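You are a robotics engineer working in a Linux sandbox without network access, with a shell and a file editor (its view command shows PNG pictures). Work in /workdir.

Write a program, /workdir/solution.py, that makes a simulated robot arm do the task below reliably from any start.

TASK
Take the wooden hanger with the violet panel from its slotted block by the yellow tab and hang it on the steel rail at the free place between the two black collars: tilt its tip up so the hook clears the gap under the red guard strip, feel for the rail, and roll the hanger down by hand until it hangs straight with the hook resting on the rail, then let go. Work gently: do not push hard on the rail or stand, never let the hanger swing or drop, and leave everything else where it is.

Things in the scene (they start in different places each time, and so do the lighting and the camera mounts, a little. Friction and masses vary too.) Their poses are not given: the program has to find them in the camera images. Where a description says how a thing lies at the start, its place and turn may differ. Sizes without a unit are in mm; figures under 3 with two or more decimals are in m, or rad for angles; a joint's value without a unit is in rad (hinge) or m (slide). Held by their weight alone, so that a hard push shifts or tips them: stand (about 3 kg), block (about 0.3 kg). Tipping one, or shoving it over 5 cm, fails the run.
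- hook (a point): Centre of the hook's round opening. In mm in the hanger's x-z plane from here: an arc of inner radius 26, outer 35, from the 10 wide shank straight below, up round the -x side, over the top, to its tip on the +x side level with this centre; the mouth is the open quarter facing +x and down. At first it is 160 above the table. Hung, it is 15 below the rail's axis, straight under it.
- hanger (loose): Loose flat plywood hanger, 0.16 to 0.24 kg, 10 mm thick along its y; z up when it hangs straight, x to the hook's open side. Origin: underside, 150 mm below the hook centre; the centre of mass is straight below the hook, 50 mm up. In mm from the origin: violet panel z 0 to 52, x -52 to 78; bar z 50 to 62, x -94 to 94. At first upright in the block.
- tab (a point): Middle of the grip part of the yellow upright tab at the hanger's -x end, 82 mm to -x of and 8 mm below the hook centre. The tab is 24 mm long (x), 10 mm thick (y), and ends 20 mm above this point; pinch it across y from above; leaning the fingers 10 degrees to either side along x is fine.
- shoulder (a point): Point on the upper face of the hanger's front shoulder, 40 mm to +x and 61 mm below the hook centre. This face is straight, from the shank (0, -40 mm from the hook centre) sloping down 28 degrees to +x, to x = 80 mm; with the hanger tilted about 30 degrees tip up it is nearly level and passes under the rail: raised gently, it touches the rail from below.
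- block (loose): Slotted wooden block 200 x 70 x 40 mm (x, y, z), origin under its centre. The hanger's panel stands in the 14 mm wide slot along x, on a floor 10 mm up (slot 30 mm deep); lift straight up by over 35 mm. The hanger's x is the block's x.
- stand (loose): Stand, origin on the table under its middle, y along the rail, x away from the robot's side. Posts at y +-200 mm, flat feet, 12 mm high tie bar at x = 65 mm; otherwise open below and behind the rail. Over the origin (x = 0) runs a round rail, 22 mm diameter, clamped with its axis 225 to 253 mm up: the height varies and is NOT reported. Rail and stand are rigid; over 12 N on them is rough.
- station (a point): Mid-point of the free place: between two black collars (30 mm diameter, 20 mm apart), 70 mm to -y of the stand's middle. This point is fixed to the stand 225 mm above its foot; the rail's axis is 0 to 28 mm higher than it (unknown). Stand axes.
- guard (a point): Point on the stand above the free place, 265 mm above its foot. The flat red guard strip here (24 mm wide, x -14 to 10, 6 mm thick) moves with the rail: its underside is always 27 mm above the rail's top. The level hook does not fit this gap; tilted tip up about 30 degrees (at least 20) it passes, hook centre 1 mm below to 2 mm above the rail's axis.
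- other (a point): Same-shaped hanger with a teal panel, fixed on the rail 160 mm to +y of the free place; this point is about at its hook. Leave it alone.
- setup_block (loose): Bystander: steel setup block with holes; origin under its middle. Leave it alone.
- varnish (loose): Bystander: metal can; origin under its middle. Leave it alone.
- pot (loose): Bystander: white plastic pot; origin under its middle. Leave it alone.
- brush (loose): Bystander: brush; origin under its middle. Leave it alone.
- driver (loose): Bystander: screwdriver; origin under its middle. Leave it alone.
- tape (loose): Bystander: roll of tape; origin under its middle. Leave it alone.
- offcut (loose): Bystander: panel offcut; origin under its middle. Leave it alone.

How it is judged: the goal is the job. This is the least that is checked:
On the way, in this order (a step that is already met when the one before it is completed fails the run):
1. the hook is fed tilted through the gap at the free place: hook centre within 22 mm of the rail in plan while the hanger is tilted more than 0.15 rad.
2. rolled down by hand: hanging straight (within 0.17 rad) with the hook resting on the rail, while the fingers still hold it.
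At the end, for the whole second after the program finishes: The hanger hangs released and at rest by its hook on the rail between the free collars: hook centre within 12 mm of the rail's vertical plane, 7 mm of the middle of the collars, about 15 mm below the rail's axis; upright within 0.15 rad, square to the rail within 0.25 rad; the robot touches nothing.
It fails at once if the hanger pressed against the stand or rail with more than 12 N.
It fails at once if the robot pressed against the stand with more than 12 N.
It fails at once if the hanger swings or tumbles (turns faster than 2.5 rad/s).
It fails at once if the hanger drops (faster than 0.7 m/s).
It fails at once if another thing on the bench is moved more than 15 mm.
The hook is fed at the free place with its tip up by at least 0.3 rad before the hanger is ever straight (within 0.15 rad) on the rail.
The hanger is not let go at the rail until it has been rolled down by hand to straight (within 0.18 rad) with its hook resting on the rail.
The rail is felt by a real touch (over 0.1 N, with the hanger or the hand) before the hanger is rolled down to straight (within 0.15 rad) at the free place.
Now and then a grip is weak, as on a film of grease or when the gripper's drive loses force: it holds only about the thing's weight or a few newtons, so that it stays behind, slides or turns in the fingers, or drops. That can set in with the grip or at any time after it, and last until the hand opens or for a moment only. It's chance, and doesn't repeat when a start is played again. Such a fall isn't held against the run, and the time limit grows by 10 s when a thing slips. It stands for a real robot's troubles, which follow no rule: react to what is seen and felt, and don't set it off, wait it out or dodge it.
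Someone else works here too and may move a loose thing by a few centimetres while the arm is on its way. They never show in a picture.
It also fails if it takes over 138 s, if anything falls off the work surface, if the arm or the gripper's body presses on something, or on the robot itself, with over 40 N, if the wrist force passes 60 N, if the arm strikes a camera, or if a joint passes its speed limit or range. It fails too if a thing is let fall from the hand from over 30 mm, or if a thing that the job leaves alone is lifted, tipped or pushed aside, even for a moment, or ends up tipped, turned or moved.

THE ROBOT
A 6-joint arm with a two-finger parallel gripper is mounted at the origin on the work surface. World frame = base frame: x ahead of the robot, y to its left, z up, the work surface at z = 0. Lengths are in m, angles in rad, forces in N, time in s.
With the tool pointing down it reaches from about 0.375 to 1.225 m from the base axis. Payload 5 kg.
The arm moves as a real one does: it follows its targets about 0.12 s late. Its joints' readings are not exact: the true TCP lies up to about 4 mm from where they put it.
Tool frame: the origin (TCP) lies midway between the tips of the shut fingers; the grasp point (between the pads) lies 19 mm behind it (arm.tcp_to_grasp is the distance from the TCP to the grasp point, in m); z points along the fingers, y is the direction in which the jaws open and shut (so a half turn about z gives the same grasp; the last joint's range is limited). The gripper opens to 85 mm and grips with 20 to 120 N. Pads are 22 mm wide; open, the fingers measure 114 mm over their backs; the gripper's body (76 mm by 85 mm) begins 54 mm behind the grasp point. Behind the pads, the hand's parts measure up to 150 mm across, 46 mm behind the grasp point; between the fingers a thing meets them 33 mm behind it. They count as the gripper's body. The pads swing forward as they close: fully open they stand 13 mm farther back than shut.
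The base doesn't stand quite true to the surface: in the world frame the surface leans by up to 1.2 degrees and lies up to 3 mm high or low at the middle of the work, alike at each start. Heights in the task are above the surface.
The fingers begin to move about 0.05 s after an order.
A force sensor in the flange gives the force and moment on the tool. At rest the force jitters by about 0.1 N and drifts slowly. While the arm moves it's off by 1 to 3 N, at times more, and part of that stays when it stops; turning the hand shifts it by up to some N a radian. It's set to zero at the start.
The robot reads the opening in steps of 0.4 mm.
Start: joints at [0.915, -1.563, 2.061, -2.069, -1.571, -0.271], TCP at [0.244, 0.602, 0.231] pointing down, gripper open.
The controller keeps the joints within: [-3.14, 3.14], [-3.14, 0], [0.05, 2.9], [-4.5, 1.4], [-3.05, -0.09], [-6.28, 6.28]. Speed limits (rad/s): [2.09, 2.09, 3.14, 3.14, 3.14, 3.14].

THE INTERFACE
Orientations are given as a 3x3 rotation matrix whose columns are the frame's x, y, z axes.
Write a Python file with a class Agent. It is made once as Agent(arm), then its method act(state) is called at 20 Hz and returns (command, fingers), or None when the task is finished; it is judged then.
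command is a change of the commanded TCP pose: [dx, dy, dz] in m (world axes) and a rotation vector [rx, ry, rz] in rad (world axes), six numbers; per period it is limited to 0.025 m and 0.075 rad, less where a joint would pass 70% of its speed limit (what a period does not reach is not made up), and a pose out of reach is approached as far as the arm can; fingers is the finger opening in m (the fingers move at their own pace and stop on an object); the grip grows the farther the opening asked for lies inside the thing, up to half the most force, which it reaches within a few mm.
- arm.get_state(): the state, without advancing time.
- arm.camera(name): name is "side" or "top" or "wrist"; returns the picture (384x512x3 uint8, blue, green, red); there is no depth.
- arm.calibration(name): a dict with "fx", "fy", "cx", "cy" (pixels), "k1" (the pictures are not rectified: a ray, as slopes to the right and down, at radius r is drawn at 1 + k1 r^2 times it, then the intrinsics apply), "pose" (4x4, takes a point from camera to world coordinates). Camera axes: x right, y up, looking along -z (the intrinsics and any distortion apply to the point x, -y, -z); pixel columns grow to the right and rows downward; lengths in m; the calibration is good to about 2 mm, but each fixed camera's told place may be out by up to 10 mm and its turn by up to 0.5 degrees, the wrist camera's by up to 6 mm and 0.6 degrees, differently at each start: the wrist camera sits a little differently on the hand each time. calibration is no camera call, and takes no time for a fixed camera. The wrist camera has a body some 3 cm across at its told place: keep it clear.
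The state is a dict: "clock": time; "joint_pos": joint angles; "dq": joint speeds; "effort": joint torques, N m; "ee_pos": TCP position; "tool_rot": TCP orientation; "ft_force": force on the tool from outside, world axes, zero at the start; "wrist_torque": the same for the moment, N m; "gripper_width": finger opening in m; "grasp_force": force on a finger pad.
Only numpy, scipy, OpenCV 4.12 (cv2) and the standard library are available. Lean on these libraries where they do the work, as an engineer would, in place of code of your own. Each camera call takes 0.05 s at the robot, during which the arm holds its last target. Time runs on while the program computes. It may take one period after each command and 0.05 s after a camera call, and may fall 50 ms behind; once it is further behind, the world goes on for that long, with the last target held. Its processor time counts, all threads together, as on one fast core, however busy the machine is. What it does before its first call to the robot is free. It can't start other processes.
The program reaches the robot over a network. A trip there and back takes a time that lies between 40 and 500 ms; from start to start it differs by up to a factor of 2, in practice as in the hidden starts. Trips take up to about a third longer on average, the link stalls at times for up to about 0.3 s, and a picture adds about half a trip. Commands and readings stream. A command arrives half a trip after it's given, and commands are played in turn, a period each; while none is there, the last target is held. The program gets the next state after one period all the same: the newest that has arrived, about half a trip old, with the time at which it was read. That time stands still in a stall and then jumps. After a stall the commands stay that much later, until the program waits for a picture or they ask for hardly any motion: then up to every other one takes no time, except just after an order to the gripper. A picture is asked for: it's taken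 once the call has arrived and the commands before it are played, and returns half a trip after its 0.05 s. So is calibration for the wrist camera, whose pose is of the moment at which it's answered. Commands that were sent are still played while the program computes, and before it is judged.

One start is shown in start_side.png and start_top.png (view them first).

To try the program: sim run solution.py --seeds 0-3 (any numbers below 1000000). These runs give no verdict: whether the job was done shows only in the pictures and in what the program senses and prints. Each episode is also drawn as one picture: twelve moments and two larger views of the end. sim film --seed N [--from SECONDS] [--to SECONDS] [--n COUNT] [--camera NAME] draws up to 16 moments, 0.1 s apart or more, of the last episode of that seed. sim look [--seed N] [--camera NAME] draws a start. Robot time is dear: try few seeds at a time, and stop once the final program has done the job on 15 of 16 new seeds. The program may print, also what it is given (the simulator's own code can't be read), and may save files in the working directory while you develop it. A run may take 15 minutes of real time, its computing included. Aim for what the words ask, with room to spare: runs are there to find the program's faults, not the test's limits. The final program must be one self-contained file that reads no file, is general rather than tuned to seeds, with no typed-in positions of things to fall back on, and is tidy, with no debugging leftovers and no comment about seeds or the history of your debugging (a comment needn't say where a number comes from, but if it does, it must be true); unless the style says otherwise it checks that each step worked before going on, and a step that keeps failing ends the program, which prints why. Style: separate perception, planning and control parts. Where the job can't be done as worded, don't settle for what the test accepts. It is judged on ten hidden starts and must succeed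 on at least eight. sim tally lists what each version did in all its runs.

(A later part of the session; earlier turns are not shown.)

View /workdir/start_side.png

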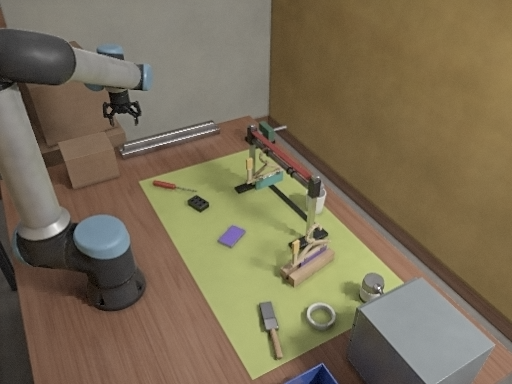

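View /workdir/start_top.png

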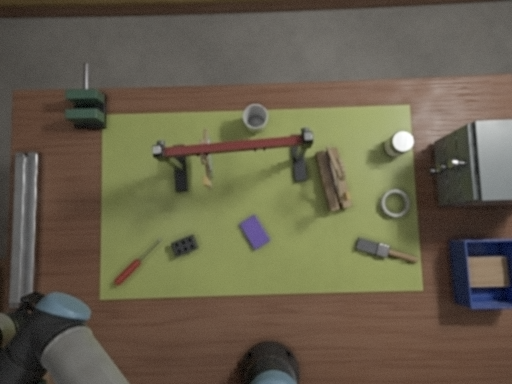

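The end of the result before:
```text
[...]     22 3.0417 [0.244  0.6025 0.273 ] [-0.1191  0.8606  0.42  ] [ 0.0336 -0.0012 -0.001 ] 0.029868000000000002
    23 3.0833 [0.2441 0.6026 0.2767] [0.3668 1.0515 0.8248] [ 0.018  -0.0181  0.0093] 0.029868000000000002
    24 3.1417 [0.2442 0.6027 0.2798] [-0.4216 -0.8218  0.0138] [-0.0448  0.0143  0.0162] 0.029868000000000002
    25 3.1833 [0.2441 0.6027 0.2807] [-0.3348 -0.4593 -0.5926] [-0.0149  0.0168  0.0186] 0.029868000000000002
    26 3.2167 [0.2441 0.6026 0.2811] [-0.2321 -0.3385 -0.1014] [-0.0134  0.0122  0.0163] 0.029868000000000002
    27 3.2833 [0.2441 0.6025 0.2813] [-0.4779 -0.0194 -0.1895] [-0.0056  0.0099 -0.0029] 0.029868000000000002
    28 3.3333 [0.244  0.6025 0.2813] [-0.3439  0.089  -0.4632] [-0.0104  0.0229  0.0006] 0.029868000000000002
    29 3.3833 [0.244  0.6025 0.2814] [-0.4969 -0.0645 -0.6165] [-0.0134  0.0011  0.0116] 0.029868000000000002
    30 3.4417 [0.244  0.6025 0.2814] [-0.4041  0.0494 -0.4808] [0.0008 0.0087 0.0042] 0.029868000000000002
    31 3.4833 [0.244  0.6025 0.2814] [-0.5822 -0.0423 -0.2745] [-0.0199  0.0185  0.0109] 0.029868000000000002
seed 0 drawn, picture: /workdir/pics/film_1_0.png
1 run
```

```bash
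cd /workdir; for s in 0 1 2 3 4 5 6 7 8 9 10 11; do sim look --seed $s --camera top; done >/dev/null; python3 -c "
import cv2,numpy as np
im=[cv2.resize(cv2.imread(f'pics/look_{i}.png')[60:320,80:450],None,fx=1.4,fy=1.4,interpolation=cv2.INTER_CUBIC) for i in range(7,19)]
cv2.imwrite('m.png',np.vstack([np.hstack(im[i:i+3]) for i in range(0,12,3)]))
a=cv2.resize(cv2.imread('d/e0_side.png')[100:280,180:360],None,fx=5,fy=5,interpolation=cv2.INTER_CUBIC)
b=cv2.resize(cv2.imread('d/e0_wrist.png'),(1200,900),interpolation=cv2.INTER_CUBIC)
cv2.imwrite('m2.png',np.hstack([a,b]))
"
```

View /workdir/m.png

View /workdir/m2.png

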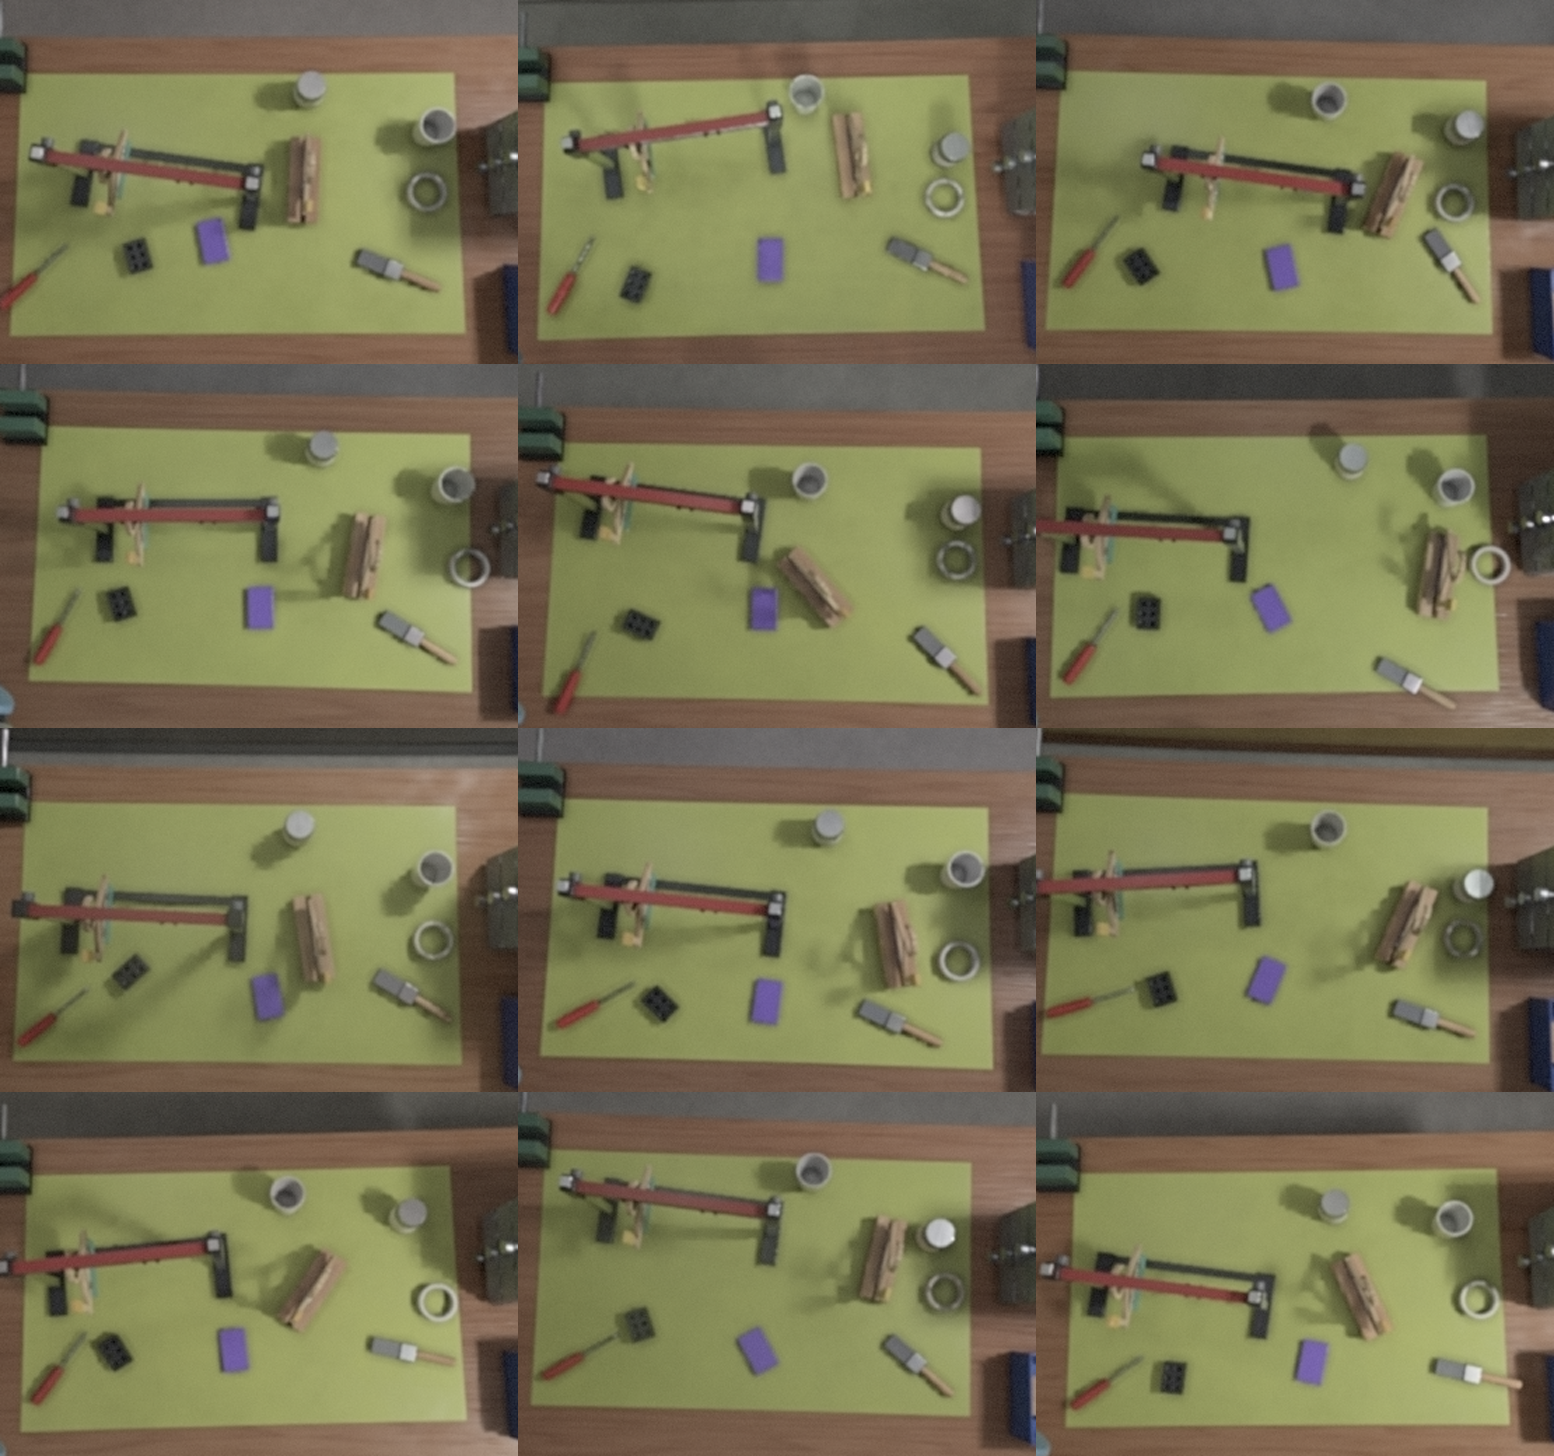

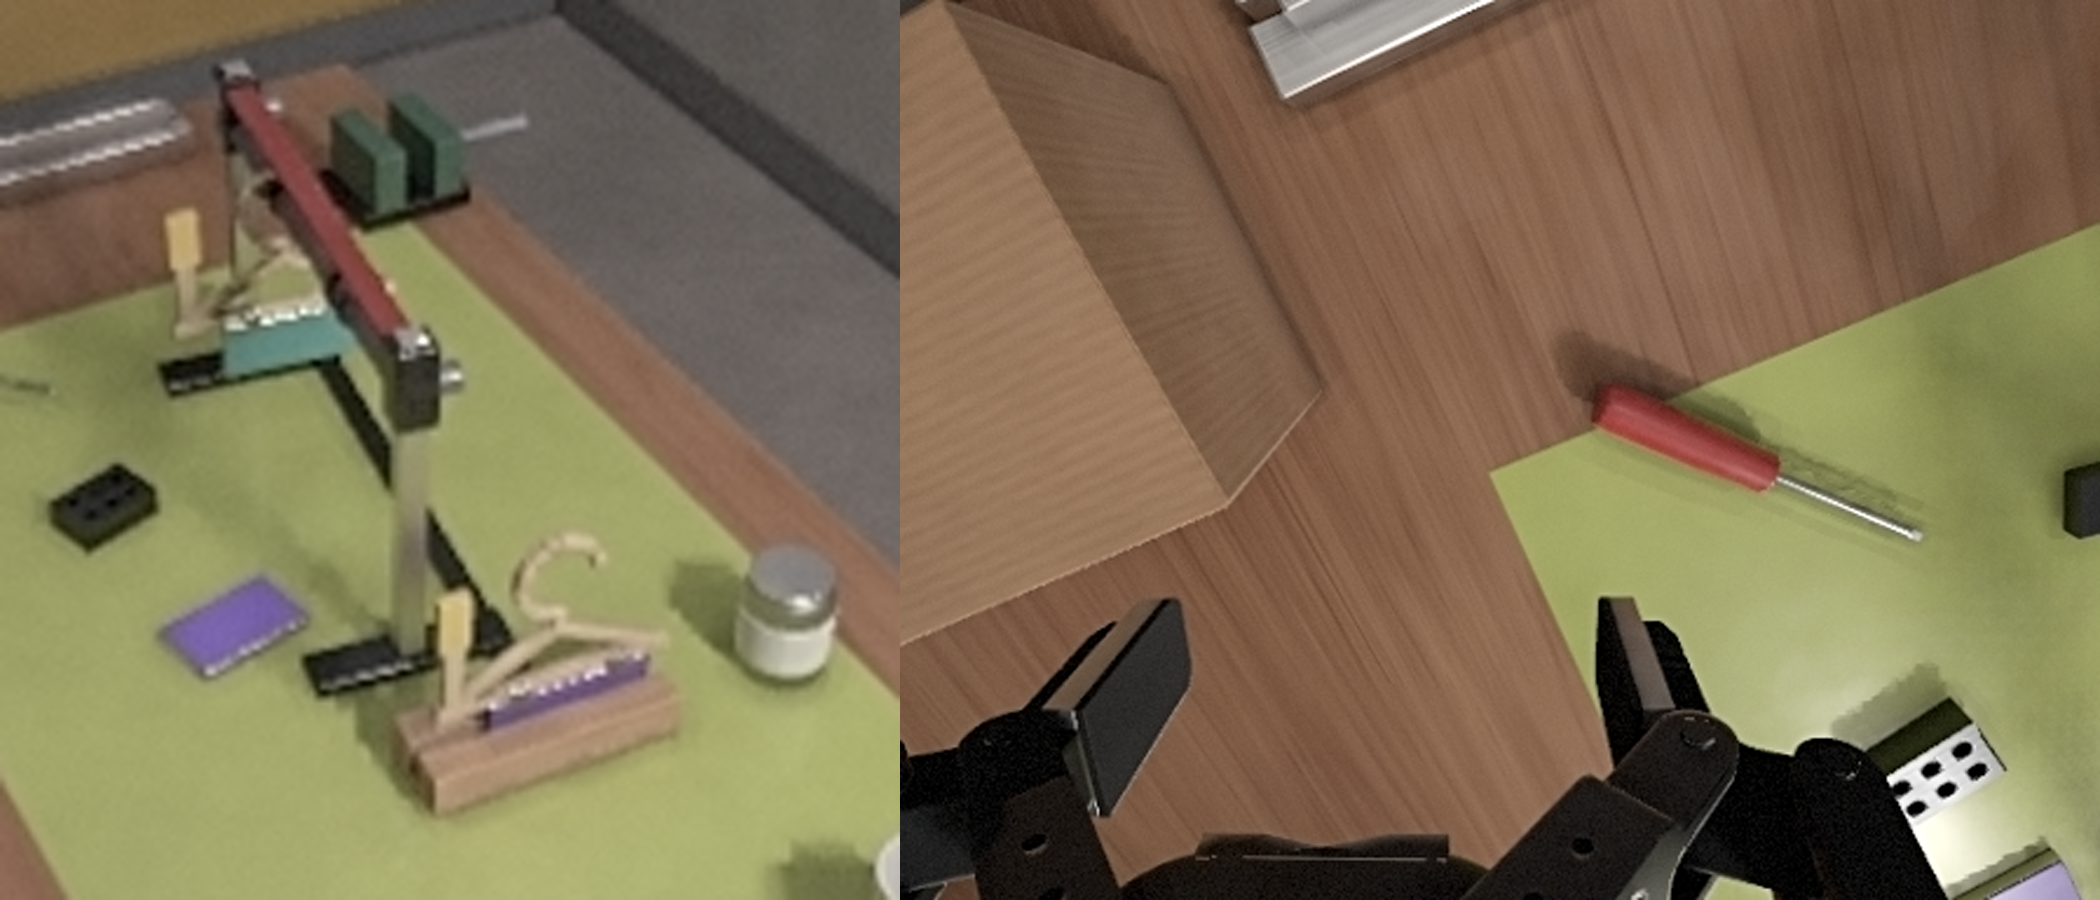

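```bash
cd /workdir; cat > ex1.py <<'E'
import numpy as np, cv2, pickle, time
from scipy.spatial.transform import Rotation as Ro
np.set_printoptions(precision=4,suppress=True)
def back(cal,uv,z):
    K=np.array([[cal['fx'],0,cal['cx']],[0,cal['fy'],cal['cy']],[0,0,1]])
    n=cv2.undistortPoints(np.array(uv,float).reshape(-1,1,2),K,np.array([cal['k1'],0,0,0])).reshape(-1,2)
    d=np.c_[n[:,0],-n[:,1],-np.ones(len(n))]@cal['pose'][:3,:3].T
    o=cal['pose'][:3,3]
    return o+d*((z-o[2])/d[:,2])[:,None]
def comps(mask,cal,z):
    n,l,st,_=cv2.connectedComponentsWithStats(mask.astype(np.uint8))
    for i in range(1,n):
        if st[i,4]<150: continue
        v,u=np.nonzero(l==i); P=back(cal,np.c_[u,v],z)[:,:2]
        c=P.mean(0); w,V=np.linalg.eigh(np.cov(P.T)); yield c,np.sqrt(12*w),V
def Rz(a): return Ro.from_euler('z',a).as_matrix()
def Ry(a): return Ro.from_euler('y',a).as_matrix()
def Rx(a): return Ro.from_euler('x',a).as_matrix()
D=np.diag([1.,-1,-1])
class Agent:
    def __init__(s,arm):
        s.arm=arm; s.g=s.run(); s.f=0.085; s.views=[]; s.log=[]
    def act(s,st):
        s.st=st; s.log.append(dict(st))
        try: c=next(s.g)
        except StopIteration:
            pickle.dump((s.views,s.log),open('d/e1.pkl','wb')); return None
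        return c,s.f
    def move(s,p,R,v=0.3,w=0.8):
        dp=p-s.p; dr=Ro.from_matrix(R@s.R.T).as_rotvec()
        n=int(max(np.linalg.norm(dp)/v,np.linalg.norm(dr)/w,0.3)*1.6/0.05)+1
        t=np.linspace(0,1,n+1); a=np.diff(t*t*(3-2*t))
        for k in a: yield np.r_[dp*k,dr*k]
        s.p=p;s.R=R
    def wait(s,n):
        for i in range(n): yield np.zeros(6)
    def shot(s,name,cams=('wrist',)):
        yield from s.wait(6)
        for c in cams:
            im=s.arm.camera(c); cal=s.arm.calibration(c); st=s.arm.get_state()
            T=np.eye(4);T[:3,:3]=st['tool_rot'];T[:3,3]=st['ee_pos']
            s.views.append((name,c,im,cal,T)); cv2.imwrite(f'd/e1_{name}_{c}.png',im)
            if c=='wrist': print(name,st['clock'],st['ee_pos']-s.p,(np.linalg.inv(T)@cal['pose'])[:3,3],st['ft_force'],st['wrist_torque'],st['gripper_width'],st['grasp_force'])
    def look(s,tgt,R,dist):
        Tc=np.array([0.08,0.025,-0.143]); ax=np.array([-0.3147,0,0.9492])
        ax=Ry(0.15)@ax
        return tgt-R@(Tc+ax*dist),R
    def run(s):
        s.p=s.st['ee_pos'].copy(); s.R=s.st['tool_rot'].copy()
        yield from s.shot('start',('top','side','wrist'))
        im,cal=s.views[0][2:4]
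        h=cv2.cvtColor(im,cv2.COLOR_BGR2HSV).astype(int)
        red=((h[...,0]<6)|(h[...,0]>170))&(h[...,1]>100)
        c,w,V=max(comps(red,cal,0.283),key=lambda a:a[1][1]); print(c,w)
        ax=V[:,0]*np.sign(V[0,0]); ys=np.arctan2(ax[1],ax[0]); S=np.r_[c,0]
        wood=(h[...,0]<25)&(h[...,0]>5)&(h[...,1]>50)
        c,w,V=min(comps(wood,cal,0.04),key=lambda a:np.abs(a[1]-[.075,.2]).sum()); print(c,w)
        ax=V[:,1]*np.sign(V[0,1]); yb=np.arctan2(ax[1],ax[0]); B=np.r_[c,0]
        print(S,ys,B,yb)
        stn=S+Rz(ys)@[0,-.07,.24]
        yield from s.move(s.p+[0,0,.17],s.R)
        yield from s.move(*s.look(stn,Rz(ys)@Ry(-0.6)@D,0.4)); yield from s.shot('s0')
        yield from s.move(*s.look(stn,Rz(ys)@Ry(-1.0)@D,0.3)); yield from s.shot('s1')
        yield from s.move(*s.look(stn,Rz(ys+.5)@Ry(-1.0)@D,0.3)); yield from s.shot('s2')
        yield from s.move(*s.look(stn,Rz(ys)@Ry(-0.2)@D,0.3)); yield from s.shot('s3')
        hk=B+[0,0,.12]
        yield from s.move(*s.look(hk,Rz(yb)@D,0.42)); yield from s.shot('h0')
        yield from s.move(*s.look(hk,Rz(yb)@Rx(0.6)@D,0.33)); yield from s.shot('h1',('wrist','side'))
        yield from s.move(*s.look(hk,Rz(yb)@Rx(1.0)@D,0.33)); yield from s.shot('h2')
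        yield from s.move(B+Rz(yb)@[-.082,0,.23],Rz(yb)@D); yield from s.shot('h3')
        s.f=0; yield from s.wait(20); yield from s.shot('h4')
E
sim run ex1.py --seeds 3; python3 -c "
import cv2,numpy as np
im=[cv2.resize(cv2.imread(f'd/e1_{n}_wrist.png'),None,fx=1.3,fy=1.3) for n in 's0 s1 s2 s3 h0 h1 h2 h3 h4'.split()]
cv2.imwrite('m.png',np.vstack([np.hstack(im[i:i+3]) for i in range(0,9,3)]))"
```

View /workdir/m.png

```text
seed 3: ran (32.72 s)
  peaks (forces smoothed over 0.04 s; joint_speed as a share of its limit): {'wrist_N': 1.93, 'joint_speed': 0.59}
  printed:
    start 2.6667 [ 0. -0.  0.] [ 0.0804  0.025  -0.1431] [-0.2191  0.0544 -0.384 ] [-0.0098 -0.0076  0.0061] 0.084888 0.0
    [0.6123 0.1809] [0.019  0.3636]
    [ 0.5543 -0.2534] [0.0732 0.1946]
    [0.6123 0.1809 0.    ] 0.02005368216009171 [ 0.5543 -0.2534  0.    ] -0.1474324195303143
    s0 7.8917 [ 0. -0. -0.] [ 0.0804  0.025  -0.1431] [-0.3827 -2.4795  0.0476] [-0.0393  1.1476 -0.0301] 0.084888 0.0
    s1 10.2 [ 0. -0.  0.] [ 0.0804  0.025  -0.1431] [-0.8847 -2.4893  0.9547] [-0.0516  1.6854 -0.0312] 0.084888 0.0
    s2 12.7167 [ 0. -0. -0.] [ 0.0804  0.025  -0.1431] [-0.2592 -1.2146  0.0872] [-0.899   1.4851  0.0065] 0.084888 0.0
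    s3 16.0833 [ 0. -0. -0.] [ 0.0804  0.025  -0.1431] [ 0.4744 -2.6042 -0.3596] [-0.0366  0.3904 -0.0264] 0.084888 0.0
    h0 19.525 [ 0. -0. -0.] [ 0.0804  0.025  -0.1431] [ 0.3401 -1.517  -1.1668] [-0.0302 -0.0128 -0.0051] 0.084888 0.0
    h1 22.25 [ 0. -0. -0.] [ 0.0804  0.025  -0.1431] [ 0.9981 -2.4662 -1.2576] [-1.2197  0.1547  0.001 ] 0.084888 0.0
    h2 25.2167 [-0. -0.  0.] [ 0.0804  0.025  -0.1431] [ 0.7498 -1.9915 -1.3582] [-1.7652  0.2387 -0.0031] 0.084888 0.0
    h3 28.75 [ 0. -0.  0.] [ 0.0804  0.025  -0.1431] [ 0.423  -4.0331 -0.481 ] [-0.0678 -0.0025 -0.0264] 0.084888 0.0
    h4 31.2083 [ 0. -0.  0.] [ 0.0804  0.025  -0.1431] [ 0.2746 -3.9515 -0.4264] [-0.0708 -0.0043 -0.0227] 0.0 0.0
seed 3 drawn, picture: /workdir/pics/film_2_3.png
1 run
```

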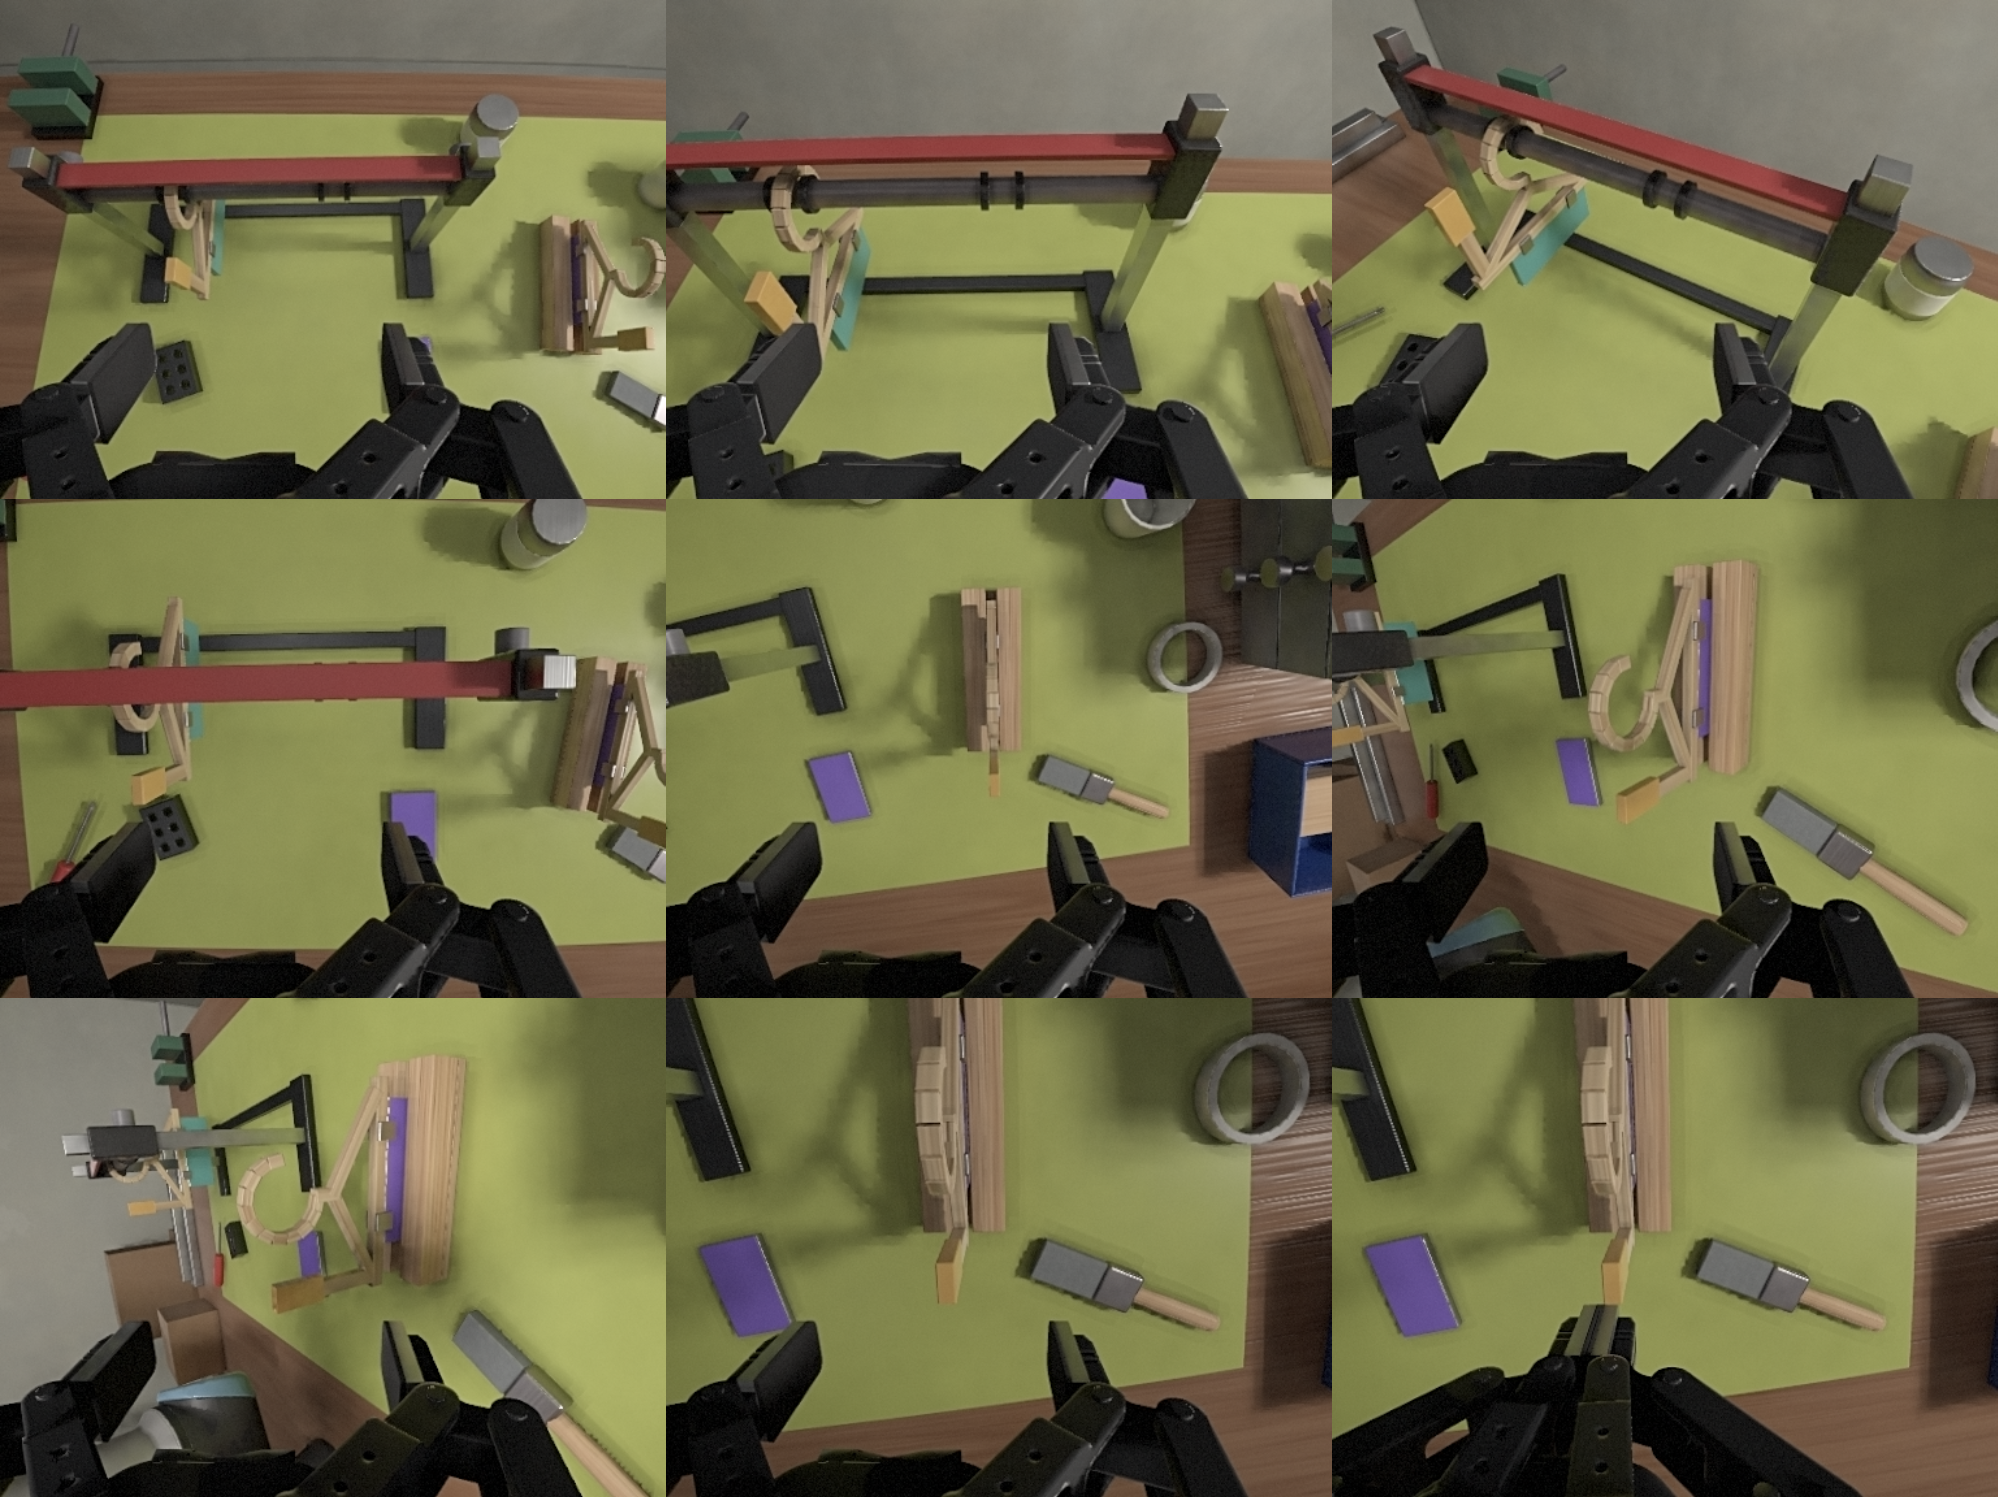

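```bash
cd /workdir; python3 -c "
import cv2,numpy as np
f=lambda n,y0,y1,x0,x1,k:cv2.resize(cv2.imread(f'd/e1_{n}_wrist.png')[y0:y1,x0:x1],None,fx=k,fy=k,interpolation=cv2.INTER_CUBIC)
cv2.imwrite('m.png',np.hstack([f('h2',30,260,160,370,5),f('h1',35,265,180,350,5)]))
cv2.imwrite('m2.png',np.vstack([f('s1',50,310,0,512,3.5),f('s2',10,290,0,512,3.5)]))"
```

View /workdir/m.png

View /workdir/m2.png

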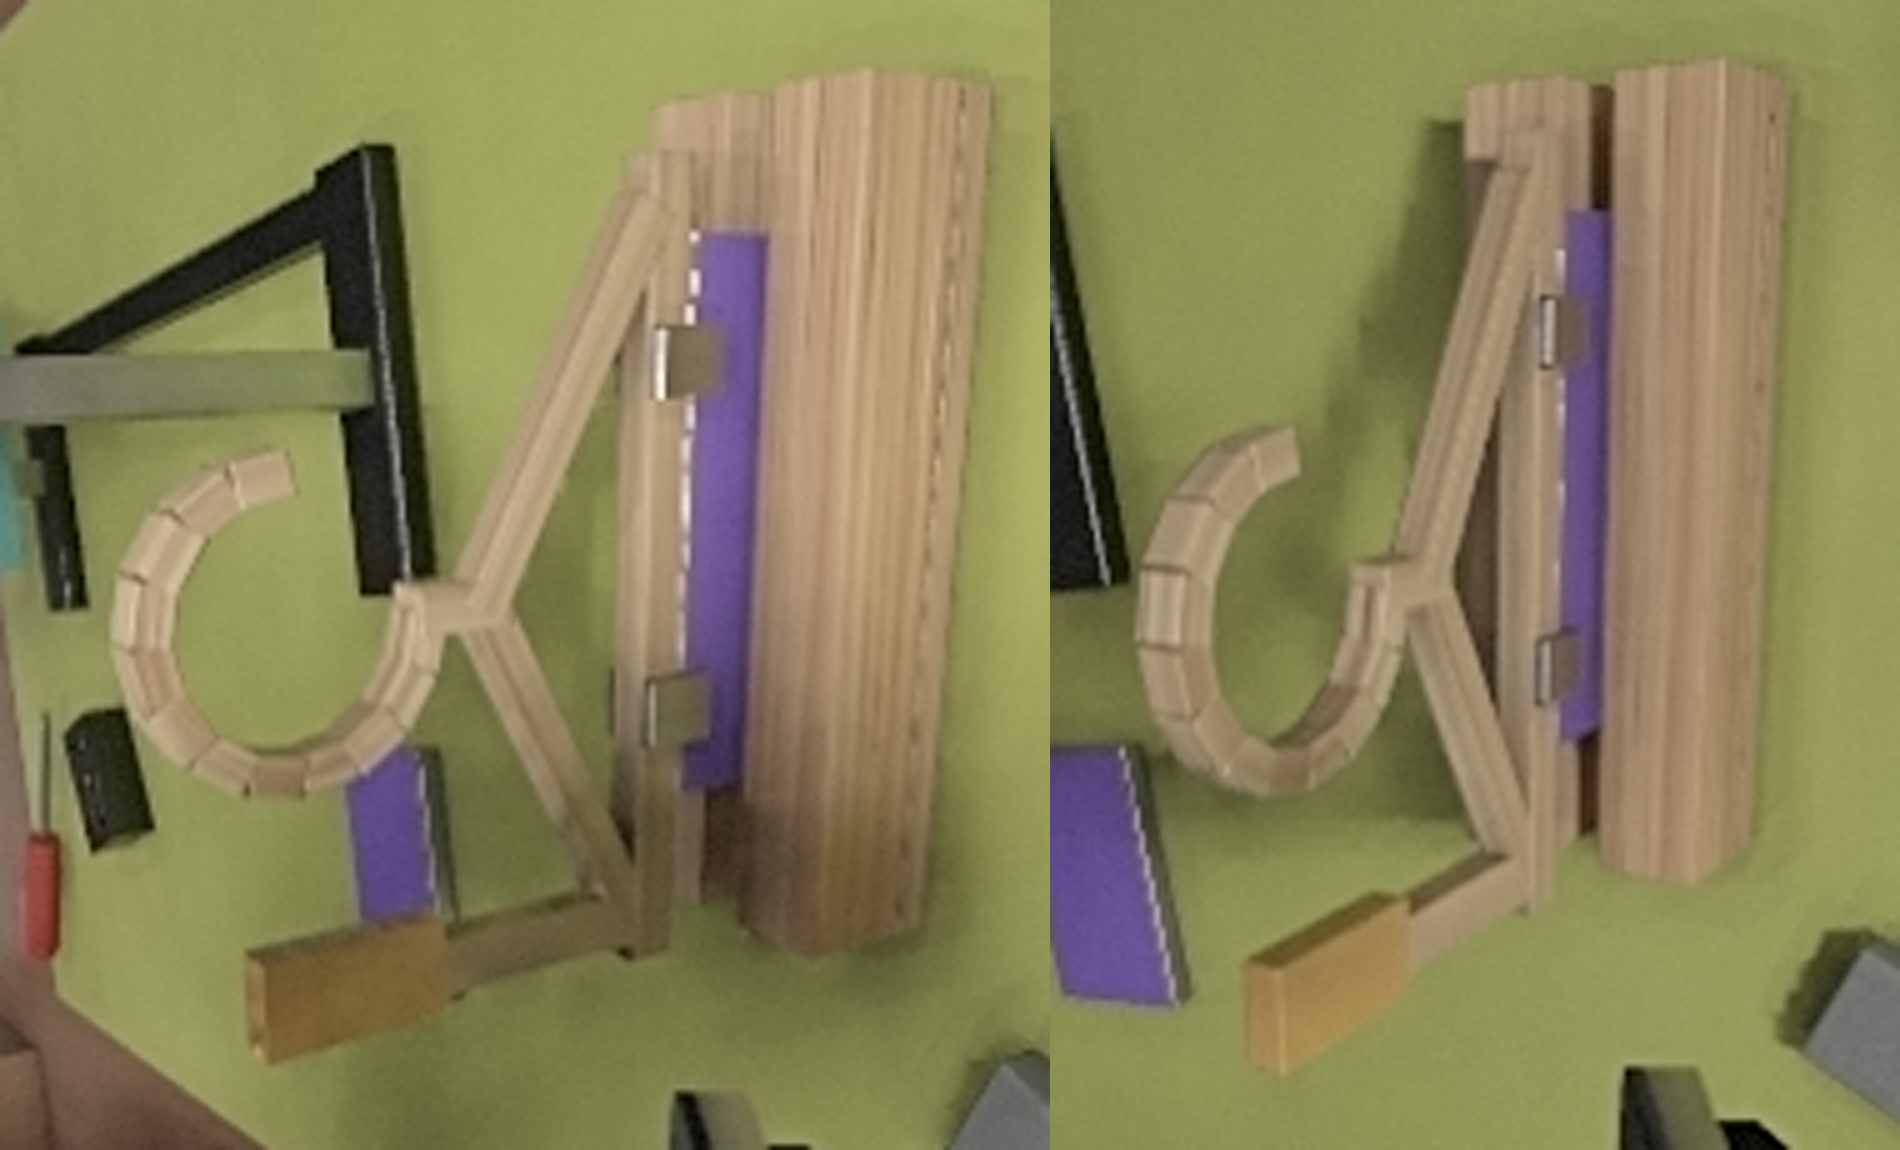

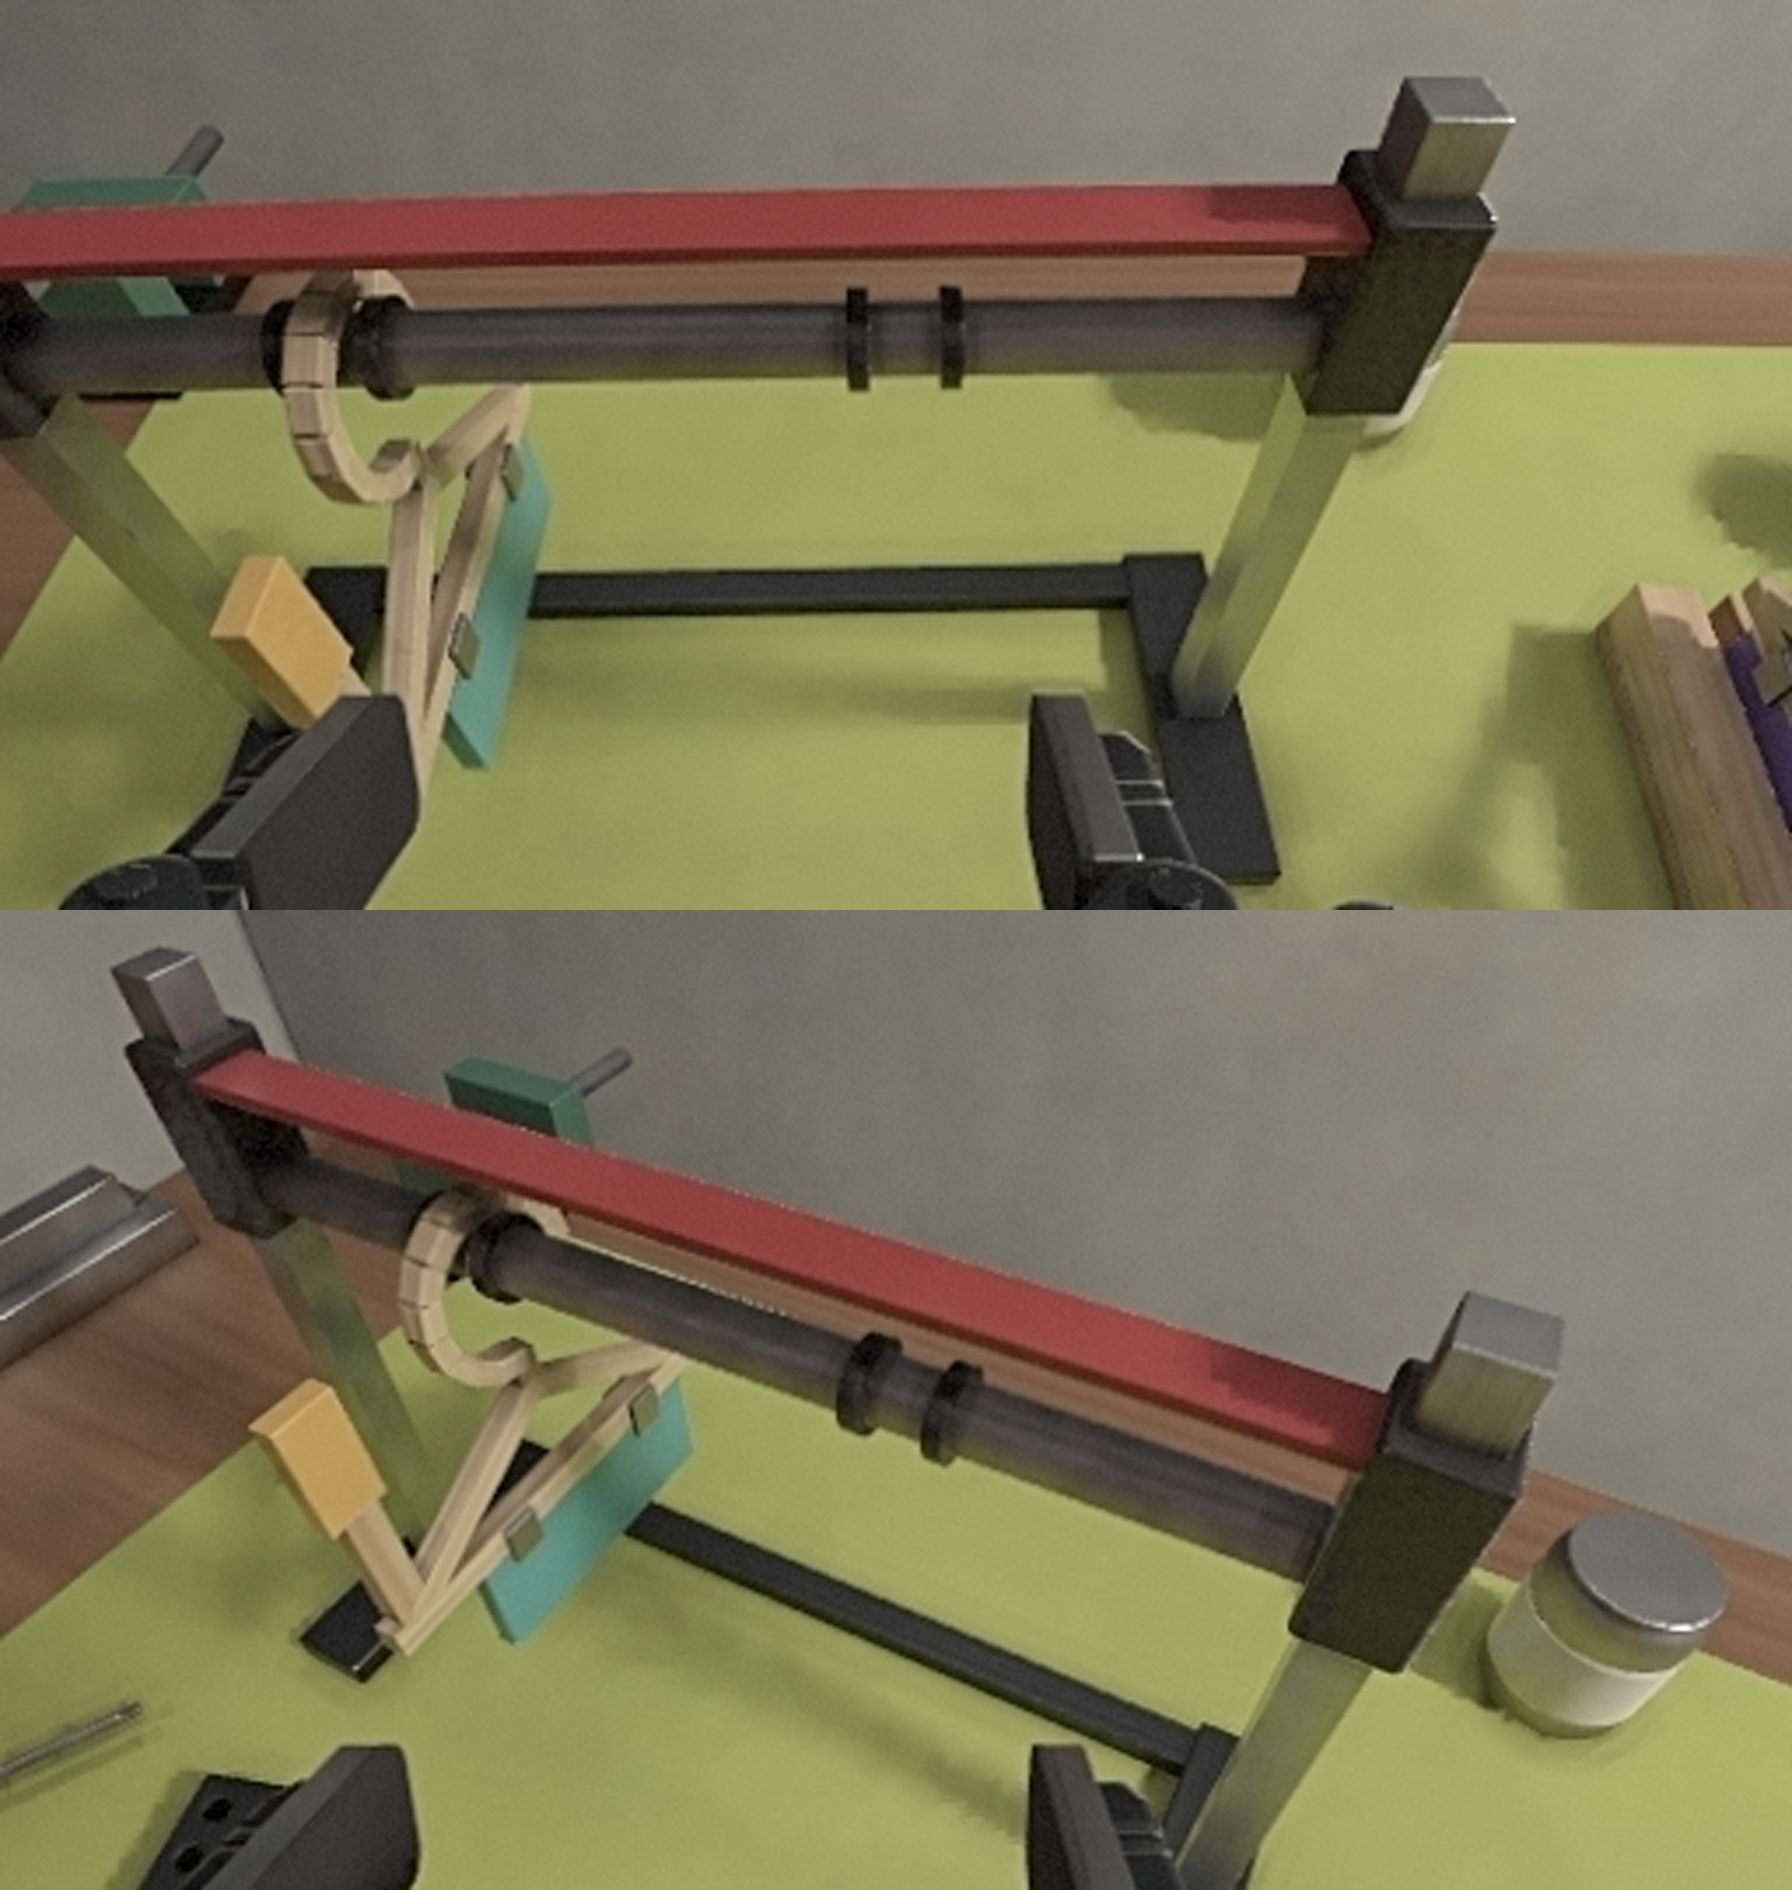

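```bash
cd /workdir; cat > kin.py <<'E'
import numpy as np,pickle
from scipy.optimize import least_squares
np.set_printoptions(precision=4,suppress=True)
v,log=pickle.load(open('d/e1.pkl','rb'))
def fk(q,p):
    d=[p[0],0,0,p[3],p[4],p[5]];a=[0,-p[1],-p[2],0,0,0];al=[np.pi/2,0,0,np.pi/2,-np.pi/2,0]
    T=np.diag([-1.,-1,1,1])
    for i in range(6):
        c,s,ca,sa=np.cos(q[i]),np.sin(q[i]),np.cos(al[i]),np.sin(al[i])
        T=T@np.array([[c,-s*ca,s*sa,a[i]*c],[s,c*ca,-c*sa,a[i]*s],[0,sa,ca,d[i]],[0,0,0,1]])
    return T
L=log[::8]
r=least_squares(lambda p:np.concatenate([fk(s['joint_pos'],p)[:3,3]-s['ee_pos'] for s in L]),[.1807,.6127,.57155,.17415,.11985,.3])
print(r.x,np.abs(r.fun).max()); print(fk(L[0]['joint_pos'],r.x)[:3,:3].T@L[0]['tool_rot'])
for s in log[::20]: print(round(s['clock'],1),s['joint_pos'],s['ee_pos'],s['ft_force'])
for n,c,im,cal,T in v: print(n,c,{k:round(x,3) for k,x in cal.items() if k!='pose'})
E
python3 kin.py
```

```text
[0.181 0.613 0.571 0.174 0.12  0.29 ] 1.606476063287232e-11
[[ 0.  1. -0.]
 [-1.  0. -0.]
 [-0. -0.  1.]]
0.0 [ 0.915  -1.5633  2.0612 -2.0688 -1.5708 -0.271 ] [0.244  0.6025 0.2313] [0. 0. 0.]
3.4 [ 0.915  -1.5734  2.048  -2.0445 -1.5708 -0.271 ] [0.2439 0.6023 0.243 ] [-0.7964 -0.9001 -3.8741]
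4.4 [ 0.906  -1.674   1.85   -1.7554 -1.5735 -0.2643] [0.2471 0.596  0.4018] [-0.551  -0.4522 -0.2734]
5.4 [ 0.608  -1.9741  2.1057 -1.9392 -1.6237 -0.1473] [0.3281 0.4216 0.4166] [ 1.7568 -0.558   0.776 ]
6.4 [ 0.0117 -2.2467  2.3072 -2.1617 -1.5276 -0.1496] [0.4343 0.1916 0.4356] [-0.4362 -0.4464 -0.2022]
8.6 [-0.1583 -2.2776  2.36   -2.268  -1.4674 -0.1455] [0.4621 0.1328 0.4338] [ 0.9062 -2.4737  2.0566]
10.7 [-0.2211 -2.1429  2.7849 -3.1992 -1.3677 -0.1326] [0.469  0.1328 0.2979] [-0.3006 -1.8184  0.4222]
12.9 [-0.9209 -2.416   2.6944 -2.0482 -0.5838 -1.3336] [0.4762 0.0609 0.2979] [ 0.1537 -1.1293  0.1554]
13.9 [-0.6194 -2.2677  2.5907 -2.3582 -0.9042 -0.8324] [0.4961 0.0802 0.3198] [ 0.4013 -1.9687 -0.1981]
14.9 [-0.107  -1.9209  2.1427 -2.0349 -1.5217 -0.1481] [0.5498 0.1303 0.3788] [-0.3528 -2.9002 -0.6092]
17.1 [-0.1748 -1.8992  2.0956 -1.9386 -1.5392 -0.1707] [0.5538 0.0882 0.3847] [ 0.467  -0.2259  0.0451]
18.1 [-0.6072 -1.8098  1.987  -1.7778 -1.5524 -0.4885] [ 0.5503 -0.164   0.3897] [-2.3959 -2.774  -0.3939]
20.3 [-0.7173 -1.7486  1.9387 -1.74   -1.538  -0.5707] [ 0.5473 -0.2339  0.3842] [ 1.0817 -2.5229 -0.4957]
23.1 [-1.036  -1.5051  1.8865 -1.4641 -1.2068 -0.9802] [ 0.5184 -0.3312  0.2845] [ 1.0012 -2.6529 -1.1259]
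25.3 [-1.1479 -1.25    1.7448 -1.1465 -1.0992 -1.2372] [ 0.5099 -0.3881  0.2395] [ 0.3598 -1.9613 -0.9693]
26.3 [-1.1209 -1.3522  1.838  -1.3117 -1.1392 -1.1444] [ 0.504  -0.3646  0.2378] [ 2.1229 -3.7238 -1.6513]
27.3 [-0.894  -1.7207  2.1862 -1.9264 -1.4541 -0.7535] [ 0.4791 -0.2647  0.2314] [ 0.0883 -2.8787 -1.2847]
29.5 [-0.8053 -1.7778  2.2524 -2.0455 -1.5708 -0.6578] [ 0.4732 -0.2413  0.23  ] [ 0.1022 -4.053  -0.3989]
start top {'fx': 389.991, 'fy': 389.991, 'cx': 258.791, 'cy': 193.034, 'k1': 0.046}
start side {'fx': 443.736, 'fy': 443.736, 'cx': 264.724, 'cy': 195.186, 'k1': -0.025}
start wrist {'fx': 303.164, 'fy': 303.164, 'cx': 253.283, 'cy': 188.938, 'k1': -0.048}
s0 wrist {'fx': 303.164, 'fy': 303.164, 'cx': 253.283, 'cy': 188.938, 'k1': -0.048}
s1 wrist {'fx': 303.164, 'fy': 303.164, 'cx': 253.283, 'cy': 188.938, 'k1': -0.048}
s2 wrist {'fx': 303.164, 'fy': 303.164, 'cx': 253.283, 'cy': 188.938, 'k1': -0.048}
s3 wrist {'fx': 303.164, 'fy': 303.164, 'cx': 253.283, 'cy': 188.938, 'k1': -0.048}
h0 wrist {'fx': 303.164, 'fy': 303.164, 'cx': 253.283, 'cy': 188.938, 'k1': -0.048}
h1 wrist {'fx': 303.164, 'fy': 303.164, 'cx': 253.283, 'cy': 188.938, 'k1': -0.048}
h1 side {'fx': 443.736, 'fy': 443.736, 'cx': 264.724, 'cy': 195.186, 'k1': -0.025}
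h2 wrist {'fx': 303.164, 'fy': 303.164, 'cx': 253.283, 'cy': 188.938, 'k1': -0.048}
h3 wrist {'fx': 303.164, 'fy': 303.164, 'cx': 253.283, 'cy': 188.938, 'k1': -0.048}
h4 wrist {'fx': 303.164, 'fy': 303.164, 'cx': 253.283, 'cy': 188.938, 'k1': -0.048}
```

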